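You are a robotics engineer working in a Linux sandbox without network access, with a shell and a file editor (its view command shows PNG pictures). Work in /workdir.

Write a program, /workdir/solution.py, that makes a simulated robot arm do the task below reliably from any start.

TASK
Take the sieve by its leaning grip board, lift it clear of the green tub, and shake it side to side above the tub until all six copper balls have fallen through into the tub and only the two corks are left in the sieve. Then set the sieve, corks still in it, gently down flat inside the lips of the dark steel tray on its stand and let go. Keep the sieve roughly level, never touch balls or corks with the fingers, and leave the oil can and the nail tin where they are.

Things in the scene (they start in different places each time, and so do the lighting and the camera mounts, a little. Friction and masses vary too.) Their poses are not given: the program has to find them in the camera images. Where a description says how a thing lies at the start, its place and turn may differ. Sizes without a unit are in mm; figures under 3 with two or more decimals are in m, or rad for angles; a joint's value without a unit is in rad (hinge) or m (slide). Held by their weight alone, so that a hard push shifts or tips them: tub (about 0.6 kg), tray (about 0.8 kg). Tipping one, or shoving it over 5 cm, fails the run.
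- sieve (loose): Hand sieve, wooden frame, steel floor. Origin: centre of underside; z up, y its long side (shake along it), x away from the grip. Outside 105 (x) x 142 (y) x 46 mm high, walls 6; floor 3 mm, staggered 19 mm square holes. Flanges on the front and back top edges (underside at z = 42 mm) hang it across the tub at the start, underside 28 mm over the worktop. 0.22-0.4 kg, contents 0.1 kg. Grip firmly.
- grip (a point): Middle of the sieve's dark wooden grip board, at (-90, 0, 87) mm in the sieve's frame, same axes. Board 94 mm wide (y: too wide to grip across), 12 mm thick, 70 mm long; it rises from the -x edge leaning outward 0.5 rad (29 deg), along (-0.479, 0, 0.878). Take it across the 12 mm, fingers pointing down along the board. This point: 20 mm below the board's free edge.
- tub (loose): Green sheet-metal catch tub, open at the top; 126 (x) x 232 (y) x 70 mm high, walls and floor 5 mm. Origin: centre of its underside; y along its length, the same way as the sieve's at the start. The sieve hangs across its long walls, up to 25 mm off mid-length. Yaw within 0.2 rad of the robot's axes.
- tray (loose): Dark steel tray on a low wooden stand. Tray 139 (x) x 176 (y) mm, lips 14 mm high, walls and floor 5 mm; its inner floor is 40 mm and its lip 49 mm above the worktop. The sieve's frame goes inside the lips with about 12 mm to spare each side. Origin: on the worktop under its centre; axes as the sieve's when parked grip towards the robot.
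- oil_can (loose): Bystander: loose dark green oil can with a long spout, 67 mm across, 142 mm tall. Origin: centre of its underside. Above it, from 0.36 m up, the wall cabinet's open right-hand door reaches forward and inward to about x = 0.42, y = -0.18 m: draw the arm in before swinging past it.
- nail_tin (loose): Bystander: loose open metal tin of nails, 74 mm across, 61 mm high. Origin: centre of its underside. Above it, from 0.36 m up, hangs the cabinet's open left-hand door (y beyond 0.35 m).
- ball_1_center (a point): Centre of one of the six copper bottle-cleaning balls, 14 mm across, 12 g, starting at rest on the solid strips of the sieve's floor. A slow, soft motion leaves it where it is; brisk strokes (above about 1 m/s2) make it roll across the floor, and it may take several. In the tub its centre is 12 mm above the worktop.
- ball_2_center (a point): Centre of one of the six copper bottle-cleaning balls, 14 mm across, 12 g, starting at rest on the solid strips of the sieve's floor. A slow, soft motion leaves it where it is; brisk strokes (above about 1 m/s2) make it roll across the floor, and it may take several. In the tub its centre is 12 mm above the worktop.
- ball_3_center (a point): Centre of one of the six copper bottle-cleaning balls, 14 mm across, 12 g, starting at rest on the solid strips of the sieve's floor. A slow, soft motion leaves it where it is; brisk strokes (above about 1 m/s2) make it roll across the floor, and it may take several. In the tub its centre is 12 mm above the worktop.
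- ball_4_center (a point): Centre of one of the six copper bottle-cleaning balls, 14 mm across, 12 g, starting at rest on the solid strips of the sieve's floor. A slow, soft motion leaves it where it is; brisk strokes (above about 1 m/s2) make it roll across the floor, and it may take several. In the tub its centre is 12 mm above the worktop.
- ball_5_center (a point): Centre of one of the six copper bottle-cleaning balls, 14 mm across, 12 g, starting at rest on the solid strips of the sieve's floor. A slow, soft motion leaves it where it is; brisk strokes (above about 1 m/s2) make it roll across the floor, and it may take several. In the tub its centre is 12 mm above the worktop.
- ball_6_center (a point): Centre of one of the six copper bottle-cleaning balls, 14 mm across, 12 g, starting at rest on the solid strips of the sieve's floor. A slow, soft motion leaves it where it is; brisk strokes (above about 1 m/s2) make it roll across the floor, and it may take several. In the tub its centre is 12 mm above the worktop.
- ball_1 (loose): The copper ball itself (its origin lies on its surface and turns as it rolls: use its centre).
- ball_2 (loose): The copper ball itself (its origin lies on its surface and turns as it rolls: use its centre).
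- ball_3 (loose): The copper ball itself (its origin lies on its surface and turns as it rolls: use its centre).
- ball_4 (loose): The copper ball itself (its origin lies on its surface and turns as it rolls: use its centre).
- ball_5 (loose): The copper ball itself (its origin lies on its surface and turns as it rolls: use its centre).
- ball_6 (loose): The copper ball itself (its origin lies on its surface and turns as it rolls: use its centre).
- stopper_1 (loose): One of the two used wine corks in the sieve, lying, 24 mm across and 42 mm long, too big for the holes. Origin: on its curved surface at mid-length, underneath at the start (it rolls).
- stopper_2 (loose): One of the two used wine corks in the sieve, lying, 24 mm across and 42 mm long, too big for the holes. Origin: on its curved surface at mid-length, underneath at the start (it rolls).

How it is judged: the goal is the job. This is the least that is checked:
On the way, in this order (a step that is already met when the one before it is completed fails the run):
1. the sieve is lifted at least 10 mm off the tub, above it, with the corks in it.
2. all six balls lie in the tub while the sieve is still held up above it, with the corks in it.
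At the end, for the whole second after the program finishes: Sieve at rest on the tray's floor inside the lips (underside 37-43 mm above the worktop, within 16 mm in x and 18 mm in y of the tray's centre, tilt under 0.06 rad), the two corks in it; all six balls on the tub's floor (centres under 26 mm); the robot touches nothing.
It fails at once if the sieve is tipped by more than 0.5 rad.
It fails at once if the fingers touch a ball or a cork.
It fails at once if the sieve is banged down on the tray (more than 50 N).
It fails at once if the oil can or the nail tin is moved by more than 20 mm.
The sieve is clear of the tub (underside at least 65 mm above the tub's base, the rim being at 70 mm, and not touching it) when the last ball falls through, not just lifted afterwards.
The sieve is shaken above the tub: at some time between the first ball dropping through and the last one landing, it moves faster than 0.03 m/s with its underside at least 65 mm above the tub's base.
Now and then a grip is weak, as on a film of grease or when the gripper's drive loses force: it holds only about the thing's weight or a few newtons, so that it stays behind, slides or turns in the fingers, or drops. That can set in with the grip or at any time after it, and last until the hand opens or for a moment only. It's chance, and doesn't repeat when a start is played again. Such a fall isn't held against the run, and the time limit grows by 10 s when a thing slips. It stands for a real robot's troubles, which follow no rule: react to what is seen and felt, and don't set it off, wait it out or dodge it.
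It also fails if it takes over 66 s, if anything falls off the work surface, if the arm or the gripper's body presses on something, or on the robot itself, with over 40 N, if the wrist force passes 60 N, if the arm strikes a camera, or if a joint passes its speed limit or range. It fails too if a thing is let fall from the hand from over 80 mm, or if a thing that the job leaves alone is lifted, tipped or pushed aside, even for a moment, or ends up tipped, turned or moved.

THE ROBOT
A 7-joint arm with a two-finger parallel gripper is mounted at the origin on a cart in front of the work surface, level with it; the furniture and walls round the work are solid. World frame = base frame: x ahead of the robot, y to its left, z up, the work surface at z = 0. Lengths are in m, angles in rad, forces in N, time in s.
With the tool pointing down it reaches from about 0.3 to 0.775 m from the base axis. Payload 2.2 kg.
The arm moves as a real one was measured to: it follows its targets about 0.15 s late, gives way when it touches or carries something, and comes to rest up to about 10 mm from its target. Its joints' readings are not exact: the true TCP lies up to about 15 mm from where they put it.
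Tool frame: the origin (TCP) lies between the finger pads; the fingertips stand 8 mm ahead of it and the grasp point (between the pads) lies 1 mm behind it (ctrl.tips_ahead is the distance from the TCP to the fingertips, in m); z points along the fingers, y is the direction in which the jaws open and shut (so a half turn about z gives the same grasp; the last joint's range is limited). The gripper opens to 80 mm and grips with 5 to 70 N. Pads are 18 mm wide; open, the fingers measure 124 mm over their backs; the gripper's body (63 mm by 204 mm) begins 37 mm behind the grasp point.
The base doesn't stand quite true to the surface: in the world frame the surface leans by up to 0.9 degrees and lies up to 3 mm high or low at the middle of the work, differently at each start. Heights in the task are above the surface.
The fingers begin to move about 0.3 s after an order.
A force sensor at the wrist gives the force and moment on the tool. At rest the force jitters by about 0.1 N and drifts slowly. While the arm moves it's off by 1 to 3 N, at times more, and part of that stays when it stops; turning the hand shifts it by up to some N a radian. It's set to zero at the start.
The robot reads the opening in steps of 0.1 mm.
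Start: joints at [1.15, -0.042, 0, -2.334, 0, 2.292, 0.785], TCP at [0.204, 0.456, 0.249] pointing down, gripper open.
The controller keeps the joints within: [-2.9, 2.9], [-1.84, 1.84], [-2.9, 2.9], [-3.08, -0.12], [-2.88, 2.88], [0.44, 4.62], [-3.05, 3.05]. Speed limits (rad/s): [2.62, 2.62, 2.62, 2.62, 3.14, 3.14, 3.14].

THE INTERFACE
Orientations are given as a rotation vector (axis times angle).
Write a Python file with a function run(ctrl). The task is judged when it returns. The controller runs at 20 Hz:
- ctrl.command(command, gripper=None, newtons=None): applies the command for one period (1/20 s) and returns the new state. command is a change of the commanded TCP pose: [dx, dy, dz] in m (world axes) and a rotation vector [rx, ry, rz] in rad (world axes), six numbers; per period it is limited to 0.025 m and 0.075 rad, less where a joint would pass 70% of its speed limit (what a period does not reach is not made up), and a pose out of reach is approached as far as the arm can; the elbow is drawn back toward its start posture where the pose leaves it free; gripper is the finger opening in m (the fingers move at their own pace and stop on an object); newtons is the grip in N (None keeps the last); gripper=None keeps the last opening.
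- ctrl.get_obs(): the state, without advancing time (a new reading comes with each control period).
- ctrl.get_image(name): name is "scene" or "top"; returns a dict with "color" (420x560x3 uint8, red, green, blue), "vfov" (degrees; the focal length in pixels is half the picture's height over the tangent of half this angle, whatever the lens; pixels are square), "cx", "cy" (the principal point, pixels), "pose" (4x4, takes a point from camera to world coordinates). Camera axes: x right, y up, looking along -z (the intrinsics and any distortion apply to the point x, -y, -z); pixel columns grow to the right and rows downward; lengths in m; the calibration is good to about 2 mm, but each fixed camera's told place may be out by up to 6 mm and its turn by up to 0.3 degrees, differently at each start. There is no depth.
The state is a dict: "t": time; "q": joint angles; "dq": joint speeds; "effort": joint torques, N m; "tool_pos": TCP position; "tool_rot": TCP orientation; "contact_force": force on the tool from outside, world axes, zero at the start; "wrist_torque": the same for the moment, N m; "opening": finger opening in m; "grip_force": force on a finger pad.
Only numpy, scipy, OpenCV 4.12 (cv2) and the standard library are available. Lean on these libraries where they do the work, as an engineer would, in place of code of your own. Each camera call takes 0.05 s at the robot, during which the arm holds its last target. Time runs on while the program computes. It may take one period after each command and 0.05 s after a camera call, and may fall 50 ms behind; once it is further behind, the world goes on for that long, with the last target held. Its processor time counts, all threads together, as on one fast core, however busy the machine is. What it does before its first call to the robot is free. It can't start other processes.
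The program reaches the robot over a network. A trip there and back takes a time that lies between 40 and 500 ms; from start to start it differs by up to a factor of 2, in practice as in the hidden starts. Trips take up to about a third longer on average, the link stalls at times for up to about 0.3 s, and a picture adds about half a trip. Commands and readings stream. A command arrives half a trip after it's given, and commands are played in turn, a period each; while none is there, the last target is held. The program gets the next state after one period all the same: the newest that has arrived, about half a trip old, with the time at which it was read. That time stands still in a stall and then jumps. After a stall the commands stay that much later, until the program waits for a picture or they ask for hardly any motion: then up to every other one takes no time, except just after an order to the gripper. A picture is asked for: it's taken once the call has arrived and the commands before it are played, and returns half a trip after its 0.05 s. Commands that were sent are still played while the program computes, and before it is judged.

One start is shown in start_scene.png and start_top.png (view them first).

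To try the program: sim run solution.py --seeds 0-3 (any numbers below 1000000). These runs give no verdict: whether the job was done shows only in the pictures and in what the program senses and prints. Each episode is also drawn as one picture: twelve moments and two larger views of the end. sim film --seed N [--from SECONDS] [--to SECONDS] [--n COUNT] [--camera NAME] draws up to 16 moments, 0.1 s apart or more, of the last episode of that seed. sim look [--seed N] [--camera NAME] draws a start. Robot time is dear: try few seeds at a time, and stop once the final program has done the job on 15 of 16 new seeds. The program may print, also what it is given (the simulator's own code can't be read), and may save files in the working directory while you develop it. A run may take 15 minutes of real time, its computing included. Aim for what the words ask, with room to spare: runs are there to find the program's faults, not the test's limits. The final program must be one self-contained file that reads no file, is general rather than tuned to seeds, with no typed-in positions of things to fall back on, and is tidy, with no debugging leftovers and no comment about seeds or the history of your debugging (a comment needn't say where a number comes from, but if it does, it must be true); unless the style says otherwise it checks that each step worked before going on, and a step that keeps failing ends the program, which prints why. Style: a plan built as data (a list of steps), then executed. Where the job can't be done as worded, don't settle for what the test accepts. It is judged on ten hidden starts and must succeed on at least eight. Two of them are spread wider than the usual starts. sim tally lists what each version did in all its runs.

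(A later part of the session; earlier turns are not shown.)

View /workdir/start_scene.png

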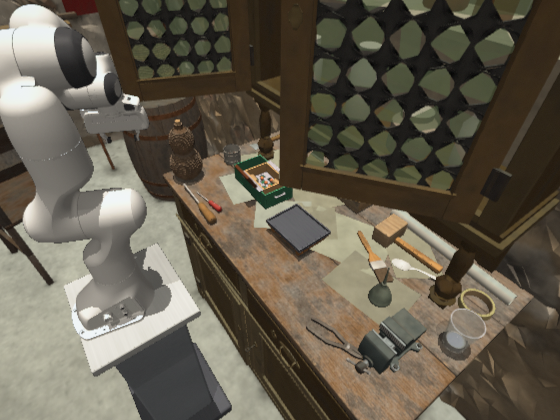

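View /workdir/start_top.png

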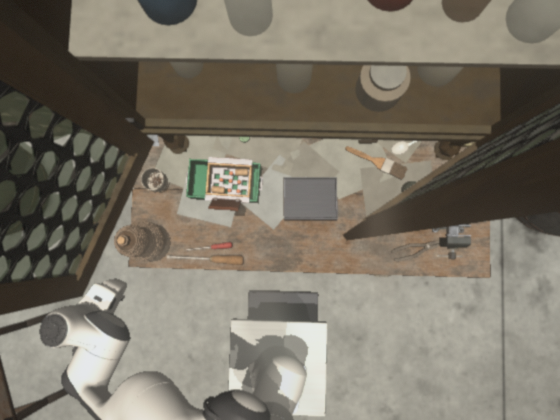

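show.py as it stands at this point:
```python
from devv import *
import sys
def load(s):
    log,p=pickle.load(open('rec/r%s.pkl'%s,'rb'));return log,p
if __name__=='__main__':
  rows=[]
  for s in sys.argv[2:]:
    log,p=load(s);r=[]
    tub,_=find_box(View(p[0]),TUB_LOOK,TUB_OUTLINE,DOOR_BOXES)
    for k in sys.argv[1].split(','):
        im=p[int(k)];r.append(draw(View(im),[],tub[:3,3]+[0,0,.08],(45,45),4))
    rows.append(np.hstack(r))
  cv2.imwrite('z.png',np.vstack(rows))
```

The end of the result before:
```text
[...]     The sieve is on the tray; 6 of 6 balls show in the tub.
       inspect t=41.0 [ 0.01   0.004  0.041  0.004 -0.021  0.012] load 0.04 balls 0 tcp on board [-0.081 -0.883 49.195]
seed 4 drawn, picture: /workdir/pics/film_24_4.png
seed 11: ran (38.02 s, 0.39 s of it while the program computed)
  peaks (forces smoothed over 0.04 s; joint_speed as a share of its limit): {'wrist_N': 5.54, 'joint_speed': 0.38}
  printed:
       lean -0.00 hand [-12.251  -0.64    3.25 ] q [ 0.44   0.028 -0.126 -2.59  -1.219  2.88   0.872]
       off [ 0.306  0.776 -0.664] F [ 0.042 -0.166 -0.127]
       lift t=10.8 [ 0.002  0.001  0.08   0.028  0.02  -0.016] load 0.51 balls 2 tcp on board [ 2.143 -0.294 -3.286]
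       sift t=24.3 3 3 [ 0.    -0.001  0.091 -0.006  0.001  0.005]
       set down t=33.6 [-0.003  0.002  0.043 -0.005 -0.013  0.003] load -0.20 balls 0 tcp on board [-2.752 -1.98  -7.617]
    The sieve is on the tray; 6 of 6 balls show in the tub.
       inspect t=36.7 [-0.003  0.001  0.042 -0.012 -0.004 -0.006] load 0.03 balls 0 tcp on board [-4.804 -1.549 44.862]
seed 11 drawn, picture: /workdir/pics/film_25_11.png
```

```bash
cd /workdir; cat > lg.py <<'E'
from show import *
log,p=load(sys.argv[1]);a,b=map(float,sys.argv[2:4]);T0=None
for o in log:
  if a<=o['t']<=b:
    T=pose(o['tool_pos'],o['tool_rot'])
    if T0 is None:T0=T
    print('%.2f %.1f %s %.0f'%(o['t'],o['opening']*1e3,o['g'] and round(o['g']*1e3,1),o['grip_force']),(twist(T0,T)*1e3).round(1),o['contact_force'].round(1),o['wrist_torque'].round(2),o['q'])
E
python3 lg.py 6 7.6 11.4; python3 lg.py 0 7 9.2 | cut -c1-110; python3 show.py 2,4,6,8,10 6 4 11
```

View /workdir/z.png

```text
7.60 23.7 20.0 0 [0. 0. 0. 0. 0. 0.] [-0.1 -0.1 -0.1] [ 0.3   0.71 -0.01] [ 0.085  0.172 -0.023 -2.511 -1.677  2.9    0.999]
7.65 23.3 19.5 0 [-0.   0.   0.   0.1  0.   0.1] [-0.2  0.1 -0. ] [ 0.29  0.71 -0.01] [ 0.084  0.172 -0.022 -2.511 -1.677  2.9    0.999]
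7.70 22.8 19.0 0 [0.  0.  0.  0.2 0.  0. ] [-0.1  0.1  0.2] [0.29 0.69 0.01] [ 0.084  0.172 -0.021 -2.511 -1.677  2.9    0.999]
7.75 22.4 18.5 0 [-0.   0.   0.   0.4  0.   0. ] [-0.   0.1  0.1] [0.3  0.71 0.  ] [ 0.083  0.172 -0.021 -2.511 -1.677  2.9    0.999]
7.81 21.7 18.0 0 [0.  0.1 0.  0.5 0.  0.1] [-0.1  0.1  0.1] [ 0.3   0.71 -0.  ] [ 0.082  0.172 -0.02  -2.511 -1.677  2.9    0.999]
7.85 21.3 17.5 0 [-0.   0.1  0.   0.6  0.   0.1] [-0.2  0.2  0.1] [ 0.29  0.71 -0.01] [ 0.081  0.172 -0.019 -2.511 -1.677  2.9    0.999]
7.91 20.8 17.0 0 [-0.   0.1  0.   0.7  0.1  0. ] [-0.  -0.   0.1] [ 0.29  0.71 -0.  ] [ 0.08   0.172 -0.018 -2.511 -1.677  2.9    0.999]
7.94 20.4 16.5 0 [-0.   0.1  0.   0.8  0.1  0. ] [-0.1  0.   0.2] [ 0.29  0.7  -0.  ] [ 0.08   0.172 -0.018 -2.511 -1.677  2.9    0.999]
8.01 19.8 16.0 0 [-0.   0.1  0.   0.9  0.1  0.1] [-0.1  0.   0.1] [ 0.29  0.7  -0.  ] [ 0.079  0.172 -0.017 -2.511 -1.678  2.9    0.999]
8.06 19.3 15.5 0 [-0.   0.1  0.   1.   0.1  0. ] [-0.1  0.1  0. ] [0.28 0.71 0.  ] [ 0.078  0.172 -0.016 -2.511 -1.678  2.9    0.999]
8.10 18.8 15.0 0 [-0.   0.1  0.   1.1  0.1  0.1] [-0.2  0.   0.2] [ 0.29  0.71 -0.01] [ 0.077  0.172 -0.015 -2.511 -1.678  2.9    0.999]
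8.15 18.3 14.5 0 [-0.   0.1  0.   1.2  0.1  0.1] [-0.2  0.1  0.2] [ 0.29  0.7  -0.  ] [ 0.077  0.172 -0.015 -2.511 -1.678  2.9    0.999]
8.21 17.8 14.0 0 [-0.   0.1  0.   1.3  0.1  0.1] [-0.3  0.1  0.2] [ 0.28  0.71 -0.01] [ 0.076  0.172 -0.014 -2.511 -1.678  2.9    0.999]
8.25 17.3 13.5 0 [-0.   0.1  0.   1.4  0.1  0.1] [-0.   0.2 -0. ] [ 0.29  0.7  -0.01] [ 0.075  0.172 -0.013 -2.511 -1.678  2.9    0.999]
8.30 16.8 13.0 0 [-0.   0.1  0.   1.5  0.1  0.1] [-0.2  0.1  0. ] [0.3  0.71 0.  ] [ 0.075  0.172 -0.013 -2.511 -1.678  2.9    0.999]
8.35 16.3 12.5 0 [-0.   0.2  0.1  1.6  0.1  0.1] [-0.2 -0.   0.2] [0.29 0.7  0.  ] [ 0.074  0.172 -0.012 -2.511 -1.678  2.9    0.999]
8.41 15.8 12.0 0 [-0.   0.2  0.   1.7  0.1  0.1] [-0.2  0.2  0. ] [0.29 0.69 0.  ] [ 0.073  0.172 -0.011 -2.511 -1.678  2.9    0.999]
8.45 15.3 11.5 0 [-0.   0.2  0.   1.7  0.1  0.1] [-0.1  0.1  0.2] [ 0.29  0.71 -0.01] [ 0.073  0.172 -0.011 -2.511 -1.678  2.9    0.999]
8.50 14.8 11.0 0 [-0.   0.2  0.   1.8  0.2  0.2] [-0.6  0.2 -1.1] [ 0.33  0.87 -0.02] [ 0.072  0.172 -0.01  -2.511 -1.678  2.9    0.999]
8.56 14.3 10.5 0 [-0.1  0.2 -0.1  1.8  0.5  0.5] [-0.5  0.2 -0.5] [ 0.3   0.87 -0.02] [ 0.071  0.172 -0.01  -2.511 -1.678  2.9    0.999]
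8.60 13.8 10.0 0 [-0.1  0.3 -0.2  1.8  0.6  0.6] [-0.7  0.2 -0.9] [ 0.34  0.89 -0.02] [ 0.071  0.173 -0.009 -2.511 -1.678  2.9    0.999]
8.66 13.3 9.5 0 [-0.2  0.3 -0.3  1.9  0.9  0.6] [-0.6  0.1 -0.9] [ 0.34  0.88 -0.01] [ 0.07   0.173 -0.008 -2.511 -1.678  2.9    0.999]
8.70 12.9 0.0 0 [-0.2  0.3 -0.4  1.9  1.   0.7] [-0.4  0.2 -0.9] [ 0.35  0.89 -0.01] [ 0.07   0.173 -0.008 -2.511 -1.678  2.9    0.999]
8.75 12.4 None 0 [-0.3  0.3 -0.4  2.   1.2  0.6] [-0.6  0.1 -0.9] [ 0.35  0.89 -0.02] [ 0.069  0.173 -0.007 -2.511 -1.679  2.9    0.999]
8.80 11.9 None 12 [-0.3  0.3 -0.5  2.   1.3  0.9] [-0.1  0.6 -0.9] [0.33 0.85 0.07] [ 0.069  0.173 -0.007 -2.511 -1.679  2.9    0.999]
8.85 11.8 None 33 [-0.3  0.3 -0.5  2.1  1.3  0.9] [-0.4  0.3 -0. ] [ 0.23  0.86 -0.03] [ 0.068  0.173 -0.006 -2.511 -1.679  2.9    0.999]
8.91 11.7 None 51 [-0.3  0.3 -0.5  2.2  1.3  0.8] [-0.1  0.1 -0.2] [ 0.23  0.82 -0.01] [ 0.068  0.173 -0.006 -2.511 -1.679  2.9    0.999]
8.94 11.6 None 67 [-0.3  0.3 -0.5  2.2  1.3  0.8] [ 0.1  0.1 -0.2] [0.21 0.8  0.01] [ 0.067  0.173 -0.006 -2.511 -1.679  2.9    0.999]
9.00 11.6 None 70 [-0.3  0.3 -0.5  2.3  1.3  0.7] [ 0.1  0.4 -0.3] [0.21 0.81 0.01] [ 0.067  0.173 -0.005 -2.511 -1.679  2.9    0.999]
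9.06 11.6 None 70 [-0.3  0.3 -0.5  2.4  1.3  0.7] [-0.1  0.1 -0.4] [0.22 0.81 0.02] [ 0.066  0.173 -0.004 -2.511 -1.679  2.9    0.999]
9.10 11.6 None 70 [-0.3  0.3 -0.5  2.4  1.3  0.7] [ 0.1  0.2 -0.5] [0.23 0.82 0.01] [ 0.066  0.173 -0.004 -2.511 -1.679  2.9    0.999]
9.16 11.6 None 70 [-0.3  0.3 -0.5  2.5  1.3  0.7] [ 0.1  0.1 -0.6] [0.23 0.83 0.01] [ 0.065  0.173 -0.004 -2.511 -1.679  2.9    0.999]
9.21 11.6 None 70 [-0.3  0.3 -0.5  2.6  1.3  0.7] [-0.1  0.2 -0.6] [0.23 0.84 0.01] [ 0.065  0.173 -0.003 -2.511 -1.679  2.9    0.999]
9.25 11.6 None 70 [-0.3  0.3 -0.5  2.6  1.3  0.7] [ 0.   0.3 -0.7] [0.23 0.86 0.01] [ 0.064  0.173 -0.003 -2.511 -1.679  2.9    0.999]
9.30 11.6 None 70 [-0.3  0.3 -0.4  2.7  1.3  0.6] [-0.2  0.1 -0.8] [0.23 0.86 0.01] [ 0.064  0.173 -0.002 -2.511 -1.679  2.9    0.999]
9.36 11.6 None 70 [-0.3  0.3 -0.5  2.8  1.3  0.6] [-0.1 -0.  -0.9] [0.23 0.87 0.01] [ 0.063  0.173 -0.002 -2.511 -1.679  2.9    0.999]
9.39 11.6 None 70 [-0.3  0.3 -0.4  2.8  1.3  0.6] [-0.3  0.1 -0.9] [ 0.23  0.92 -0.01] [ 0.063  0.173 -0.002 -2.511 -1.679  2.9    0.999]
9.45 11.6 None 70 [-0.2  0.3 -0.4  2.9  1.3  0.5] [-0.4  0.2 -1.3] [ 0.25  0.99 -0.01] [ 0.063  0.173 -0.001 -2.511 -1.679  2.9    0.999]
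9.50 11.6 None 70 [-0.2  0.3 -0.4  3.   1.1  0.5] [-0.4 -0.1 -1.8] [ 0.28  1.03 -0.03] [ 0.062  0.173 -0.001 -2.511 -1.679  2.9    0.999]
9.56 11.6 None 70 [ 0.   0.3 -0.2  3.1  0.7  0.4] [-0.3 -0.2 -2.6] [ 0.36  1.11 -0.03] [ 0.062  0.173 -0.    -2.51  -1.679  2.9    0.999]
9.60 11.6 None 70 [ 0.2  0.3 -0.1  3.7  0.4 -0.1] [-0.2 -0.1 -2.7] [ 0.37  1.16 -0.03] [ 0.061  0.173 -0.    -2.51  -1.678  2.9    0.999]
9.65 11.6 None 70 [ 0.6  0.5  0.2  5.4  0.7 -1.4] [-0.1  0.2 -3.3] [ 0.42  1.2  -0.03] [ 0.061  0.173 -0.    -2.51  -1.674  2.901  0.996]
9.70 11.6 None 70 [ 1.1  0.8  0.8  7.2  1.6 -2.3] [-0.4 -0.1 -3.9] [ 0.47  1.32 -0.02] [ 0.061  0.172 -0.    -2.509 -1.666  2.903  0.989]
9.76 11.6 None 70 [ 1.9  1.3  2.3  9.1  2.7 -2.7] [-0.5 -0.2 -3.3] [ 0.47  1.31 -0.02] [ 0.061  0.17  -0.    -2.509 -1.652  2.905  0.976]
9.80 11.6 None 70 [ 2.9  1.6  3.8 10.2  2.7 -2.6] [ 0.  -0.1 -3. ] [ 0.46  1.29 -0.01] [ 0.06   0.167  0.    -2.509 -1.64   2.906  0.964]
9.81 11.6 None 70 [ 3.1  1.6  4.2 10.4  2.6 -2.6] [-0.  -0.2 -3.1] [ 0.46  1.29 -0.01] [ 0.06   0.166 -0.    -2.509 -1.638  2.906  0.962]
9.90 11.6 None 70 [ 5.6  2.1  8.9 11.8  0.6 -2. ] [-0.9  1.  -2.6] [ 0.35  1.43 -0.02] [ 0.06   0.157 -0.    -2.51  -1.611  2.908  0.934]
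9.95 11.6 None 70 [ 6.2  2.4 11.4 12.   0.4 -0.7] [-1.  -0.2 -3.8] [0.46 1.38 0.03] [ 0.06   0.151 -0.    -2.512 -1.596  2.909  0.917]
10.00 11.6 None 70 [ 6.3  2.4 13.5 11.9  0.4  0. ] [-0.7  0.2 -3.6] [0.46 1.33 0.03] [ 0.06   0.145 -0.    -2.515 -1.583  2.909  0.904]
10.06 11.6 None 70 [ 6.2  2.5 15.9 12.   0.5 -0.2] [-0.8  0.1 -3.2] [0.44 1.28 0.  ] [ 0.06   0.137 -0.    -2.519 -1.569  2.909  0.889]
10.09 11.6 None 70 [ 6.2  2.5 17.3 12.2  0.5 -0.5] [-0.7  0.4 -2.7] [0.43 1.29 0.01] [ 0.06   0.133  0.    -2.522 -1.56   2.909  0.88 ]
10.16 11.6 None 70 [ 6.3  2.4 20.3 12.4  0.8 -0.7] [ 0.  0. -3.] [0.44 1.34 0.01] [ 0.06   0.124 -0.    -2.526 -1.54   2.909  0.86 ]
10.21 11.6 None 70 [ 6.4  2.4 22.7 12.6  1.2 -0.8] [-0.6 -0.5 -3.1] [ 0.45  1.34 -0.  ] [ 0.06   0.117 -0.    -2.53  -1.524  2.909  0.844]
10.25 11.6 None 70 [ 6.4  2.4 24.7 12.8  1.4 -0.8] [-0.3  0.  -3.1] [0.44 1.34 0.01] [ 0.06   0.111 -0.    -2.533 -1.51   2.909  0.83 ]
10.31 11.6 None 70 [ 6.5  2.3 27.6 13.1  1.7 -0.9] [-0.5 -0.5 -3.1] [0.43 1.34 0.  ] [ 0.06   0.102 -0.    -2.538 -1.491  2.909  0.81 ]
10.36 11.6 None 70 [ 6.5  2.3 30.2 13.5  1.9 -0.9] [-1.   0.4 -3.4] [0.46 1.33 0.01] [ 0.06   0.095  0.    -2.541 -1.474  2.909  0.794]
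10.40 11.6 None 70 [ 6.5  2.3 32.3 13.9  1.9 -0.8] [-1.1  0.1 -3.7] [0.43 1.33 0.  ] [ 0.06   0.088  0.    -2.545 -1.46   2.909  0.779]
10.44 11.6 None 70 [ 6.6  2.3 34.4 14.4  2.  -0.7] [-0.4  0.2 -3.9] [0.43 1.3  0.01] [ 0.06   0.082  0.    -2.548 -1.447  2.909  0.765]
10.48 11.6 None 70 [ 6.6  2.4 36.6 14.9  2.  -0.6] [-0.5  1.  -3.2] [0.41 1.3  0.02] [ 0.06   0.075  0.    -2.551 -1.433  2.909  0.751]
10.48 11.6 None 70 [ 6.6  2.4 36.6 14.9  2.  -0.6] [-0.5  1.  -3.2] [0.41 1.3  0.02] [ 0.06   0.075  0.    -2.551 -1.433  2.909  0.751]
10.48 11.6 None 70 [ 6.6  2.4 36.6 14.9  2.  -0.6] [-0.5  1.  -3.2] [0.41 1.3  0.02] [ 0.06   0.075  0.    -2.551 -1.433  2.909  0.751]
10.65 11.6 None 70 [ 6.9  2.5 45.2 17.6  1.5 -0. ] [-0.2 -1.  -2.6] [ 0.39  1.15 -0.  ] [ 0.06   0.05   0.001 -2.563 -1.377  2.909  0.696]
10.71 11.6 None 70 [ 7.   2.5 48.1 18.5  0.8  0.3] [ 0.8 -1.2 -2.7] [ 0.4   1.1  -0.01] [ 0.06   0.042  0.002 -2.567 -1.361  2.909  0.679]
10.76 11.6 None 70 [ 6.8  2.4 49.9 19.   0.3  0.7] [-0.5 -0.7 -2.8] [ 0.4   1.11 -0.01] [ 0.06   0.036  0.002 -2.57  -1.35   2.909  0.669]
10.81 11.6 None 70 [ 6.5  2.4 51.4 19.5  0.5  0.9] [-0.3 -0.3 -3.3] [ 0.39  1.15 -0.  ] [ 0.06   0.031  0.002 -2.573 -1.34   2.909  0.659]
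10.86 11.6 None 70 [ 6.2  2.4 52.6 20.1  1.1  1. ] [-0.1 -0.2 -2.4] [ 0.38  1.15 -0.01] [ 0.06   0.027  0.002 -2.576 -1.331  2.909  0.649]
10.89 11.6 None 70 [ 6.1  2.4 53.3 20.5  1.6  1.1] [-0.3 -0.1 -2.2] [ 0.4   1.17 -0.01] [ 0.06   0.024  0.002 -2.577 -1.325  2.909  0.643]
10.96 11.6 None 70 [ 5.9  2.4 54.6 21.1  2.2  1.3] [-0.5 -0.2 -2.3] [ 0.38  1.14 -0.02] [ 0.06   0.02   0.002 -2.58  -1.314  2.909  0.633]
11.01 11.6 None 70 [ 5.8  2.4 55.4 21.5  2.5  1.6] [-0.3  0.3 -2.4] [ 0.38  1.12 -0.01] [ 0.06   0.017  0.002 -2.581 -1.308  2.909  0.626]
11.05 11.6 None 70 [ 5.7  2.4 55.9 21.7  2.6  1.8] [-0.6  0.1 -2.3] [ 0.37  1.12 -0.02] [ 0.06   0.015  0.003 -2.582 -1.303  2.909  0.622]
11.10 11.6 None 70 [ 5.6  2.4 56.4 21.8  2.7  2.1] [-0.3  0.  -2.4] [ 0.37  1.12 -0.01] [ 0.06   0.013  0.003 -2.583 -1.3    2.909  0.618]
11.15 11.6 None 70 [ 5.5  2.4 56.7 21.9  2.9  2.3] [ 0.1  0.  -2.5] [0.37 1.13 0.  ] [ 0.06   0.012  0.003 -2.584 -1.298  2.909  0.616]
11.21 11.6 None 70 [ 5.3  2.3 56.7 21.9  3.2  2.4] [-0.  -0.1 -2.5] [0.38 1.13 0.  ] [ 0.06   0.012  0.003 -2.585 -1.297  2.909  0.615]
11.24 11.6 None 70 [ 5.2  2.3 56.7 21.9  3.4  2.4] [-0.2 -0.2 -2.7] [ 0.38  1.12 -0.01] [ 0.06   0.012  0.003 -2.585 -1.297  2.909  0.615]
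7.00 18.7 15.0 0 [0. 0. 0. 0. 0. 0.] [-0.2  0.4 -0.1] [0.2  0.72 0.  ] [ 0.533  0.28  -0.171 -2.363 -1.246  2.
7.04 18.3 14.5 0 [ 0.  -0.   0.  -0.1 -0.1  0.1] [-0.2  0.2 -0. ] [0.2  0.73 0.  ] [ 0.533  0.28  -0.172 -2.36
7.10 17.8 14.0 0 [ 0.   0.   0.1 -0.1 -0.2  0.2] [-0.2  0.3 -0.1] [ 0.2   0.72 -0.  ] [ 0.534  0.28  -0.173 -2
7.15 17.3 13.5 0 [ 0.   0.   0.1 -0.1 -0.3  0.3] [-0.9  0.2 -0.8] [ 0.21  0.91 -0.01] [ 0.535  0.28  -0.174 -2
7.19 16.8 13.0 0 [-0.   0.1 -0.1 -0.3 -0.1  0.6] [-0.8  0.2  0.1] [ 0.2   0.83 -0.02] [ 0.536  0.281 -0.175 -2
7.25 16.3 12.5 0 [-0.2  0.2 -0.3 -0.5  0.1  0.9] [-1.   0.2 -0.3] [ 0.18  0.85 -0.02] [ 0.537  0.281 -0.175 -2
7.29 15.9 12.0 0 [-0.2  0.2 -0.3 -0.6  0.2  1.1] [-1.1  0.3 -0.4] [ 0.19  0.85 -0.01] [ 0.538  0.281 -0.176 -2
7.35 15.2 11.5 0 [-0.3  0.3 -0.5 -0.7  0.3  1.3] [-0.7  0.3  0.1] [ 0.19  0.86 -0.01] [ 0.539  0.281 -0.177 -2
7.39 14.8 11.0 0 [-0.3  0.3 -0.6 -0.8  0.4  1.4] [-0.9  0.3 -0.1] [ 0.22  0.87 -0.  ] [ 0.54   0.282 -0.178 -2
7.45 14.3 10.5 0 [-0.4  0.4 -0.7 -0.8  0.6  1.6] [-0.8  0.3 -0.3] [0.22 0.87 0.  ] [ 0.54   0.282 -0.178 -2.36
7.49 13.8 10.0 0 [-0.4  0.3 -0.8 -0.9  0.7  1.7] [-0.7  0.3 -0.5] [0.23 0.87 0.  ] [ 0.541  0.282 -0.179 -2.36
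7.55 13.3 9.5 0 [-0.4  0.3 -1.  -0.9  0.8  1.8] [-0.7  0.3 -0.5] [0.23 0.87 0.  ] [ 0.542  0.283 -0.18  -2.363
7.60 12.8 0.0 0 [-0.5  0.3 -1.  -0.9  0.9  1.8] [-0.7  0.3 -0.8] [0.23 0.88 0.  ] [ 0.543  0.283 -0.181 -2.363
7.65 12.3 None 0 [-0.5  0.3 -1.2 -1.1  1.   1.9] [-0.7  0.2 -0.9] [ 0.23  0.88 -0.  ] [ 0.543  0.283 -0.182 -2
7.69 11.9 None 13 [-0.5  0.3 -1.2 -1.   1.   2. ] [ 0.1  0.6 -1.2] [0.22 0.74 0.07] [ 0.544  0.283 -0.182 -2.3
7.75 11.8 None 34 [-0.5  0.3 -1.2 -1.   0.9  2.1] [-0.2  0.6 -1.4] [0.26 0.77 0.09] [ 0.545  0.283 -0.183 -2.3
7.79 11.7 None 51 [-0.5  0.3 -1.2 -1.1  0.8  2.2] [ 0.   0.6 -1.6] [0.25 0.77 0.09] [ 0.545  0.283 -0.184 -2.3
7.84 11.6 None 68 [-0.5  0.3 -1.2 -1.2  0.8  2.3] [ 0.   0.5 -1.4] [0.27 0.79 0.08] [ 0.546  0.283 -0.185 -2.3
7.90 11.6 None 70 [-0.5  0.3 -1.2 -1.3  0.7  2.4] [-0.3  0.6 -1.5] [0.25 0.81 0.06] [ 0.547  0.283 -0.185 -2.3
7.94 11.8 None 22 [-0.5  0.3 -1.2 -1.4  0.7  2.5] [-0.2  0.5 -0.6] [0.21 0.74 0.06] [ 0.548  0.283 -0.186 -2.3
7.99 11.9 None 7 [-0.5  0.3 -1.2 -1.4  0.6  2.5] [-0.5  0.2 -1.2] [0.23 0.83 0.04] [ 0.548  0.283 -0.187 -2.36
8.04 11.9 None 6 [-0.4  0.3 -1.1 -1.4  0.5  2.6] [-0.6  0.5 -1.1] [0.25 0.85 0.04] [ 0.549  0.283 -0.187 -2.36
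8.10 11.9 None 6 [-0.4  0.3 -1.1 -1.4  0.4  2.7] [-0.3  0.6 -0.9] [0.24 0.84 0.03] [ 0.55   0.283 -0.188 -2.36
8.14 11.9 None 6 [-0.4  0.3 -1.1 -1.4  0.3  2.7] [-0.5  0.3 -0.9] [0.23 0.85 0.04] [ 0.55   0.283 -0.189 -2.36
8.20 11.9 None 6 [-0.4  0.3 -1.1 -1.4  0.2  2.8] [-0.5  0.4 -1.1] [0.24 0.85 0.02] [ 0.551  0.283 -0.189 -2.36
8.25 11.9 None 6 [-0.4  0.3 -1.1 -1.5  0.1  2.9] [-0.5  0.2 -1. ] [0.23 0.86 0.02] [ 0.552  0.283 -0.19  -2.36
8.29 11.9 None 6 [-0.3  0.3 -1.  -1.5  0.   2.9] [-0.4  0.4 -1.2] [0.24 0.86 0.01] [ 0.552  0.283 -0.191 -2.36
8.34 11.9 None 6 [-0.3  0.3 -1.  -1.6 -0.   3. ] [-0.7  0.4 -0.8] [0.24 0.86 0.  ] [ 0.553  0.283 -0.191 -2.36
8.39 11.9 None 6 [-0.3  0.3 -1.  -1.6 -0.1  3. ] [-0.6  0.2 -1. ] [0.24 0.86 0.02] [ 0.553  0.283 -0.192 -2.36
8.44 11.9 None 6 [-0.3  0.3 -1.  -1.6 -0.2  3.1] [-0.7  0.4 -1. ] [0.24 0.87 0.01] [ 0.554  0.283 -0.192 -2.36
8.49 11.9 None 6 [-0.3  0.3 -1.  -1.6 -0.3  3.2] [-0.5  0.3 -1.1] [0.24 0.87 0.02] [ 0.554  0.283 -0.193 -2.36
8.55 11.9 None 6 [-0.3  0.3 -1.  -1.7 -0.3  3.3] [-0.7  0.3 -1.2] [0.25 0.87 0.01] [ 0.555  0.284 -0.194 -2.36
8.58 11.9 None 6 [-0.3  0.3 -1.  -1.7 -0.3  3.3] [-0.5  0.5 -1.1] [0.25 0.86 0.02] [ 0.555  0.284 -0.194 -2.36
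8.64 11.9 None 6 [-0.3  0.3 -1.  -1.7 -0.4  3.4] [-0.7  0.2 -1.1] [0.25 0.88 0.  ] [ 0.556  0.284 -0.195 -2.36
8.68 11.9 None 6 [-0.3  0.3 -1.  -1.7 -0.4  3.5] [-0.6  0.3 -1.2] [0.25 0.87 0.01] [ 0.557  0.284 -0.195 -2.36
8.75 11.9 None 6 [-0.3  0.3 -1.  -1.7 -0.5  3.5] [-0.6  0.3 -1.2] [ 0.25  0.89 -0.  ] [ 0.557  0.284 -0.196 -2
8.80 11.9 None 6 [-0.3  0.3 -1.  -1.7 -0.6  3.6] [-0.5  0.3 -1.1] [0.24 0.87 0.01] [ 0.558  0.284 -0.197 -2.36
8.84 11.9 50.0 6 [-0.3  0.3 -1.  -1.7 -0.6  3.6] [-0.6  0.3 -1. ] [0.25 0.87 0.01] [ 0.558  0.284 -0.197 -2.36
8.90 11.8 None 20 [-0.2  0.2 -1.  -1.7 -0.7  3.6] [-0.6  0.3 -1.2] [0.25 0.88 0.  ] [ 0.559  0.284 -0.198 -2.3
8.95 11.8 None 20 [-0.2  0.2 -1.  -1.8 -0.7  3.7] [-0.8  0.4 -1. ] [ 0.25  0.88 -0.  ] [ 0.559  0.284 -0.198 -
8.99 11.8 None 20 [-0.2  0.2 -1.  -1.8 -0.8  3.8] [-0.6  0.3 -1. ] [ 0.24  0.89 -0.  ] [ 0.56   0.284 -0.199 -
9.04 11.8 None 20 [-0.2  0.2 -1.  -1.8 -0.8  3.8] [-0.6  0.3 -1. ] [ 0.25  0.89 -0.  ] [ 0.56   0.284 -0.199 -
9.10 11.8 None 20 [-0.2  0.2 -1.  -1.8 -0.9  3.8] [-0.6  0.4 -1.1] [0.26 0.88 0.  ] [ 0.561  0.284 -0.2   -2.3
9.15 11.8 None 20 [-0.2  0.2 -1.  -1.8 -0.9  3.9] [-0.6  0.2 -1. ] [ 0.24  0.89 -0.01] [ 0.561  0.284 -0.201 -
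9.19 13.5 None 0 [-0.2  0.2 -1.  -1.8 -1.   3.9] [-0.1 -0.   0.1] [0.2  0.71 0.01] [ 0.562  0.284 -0.201 -2.36
```

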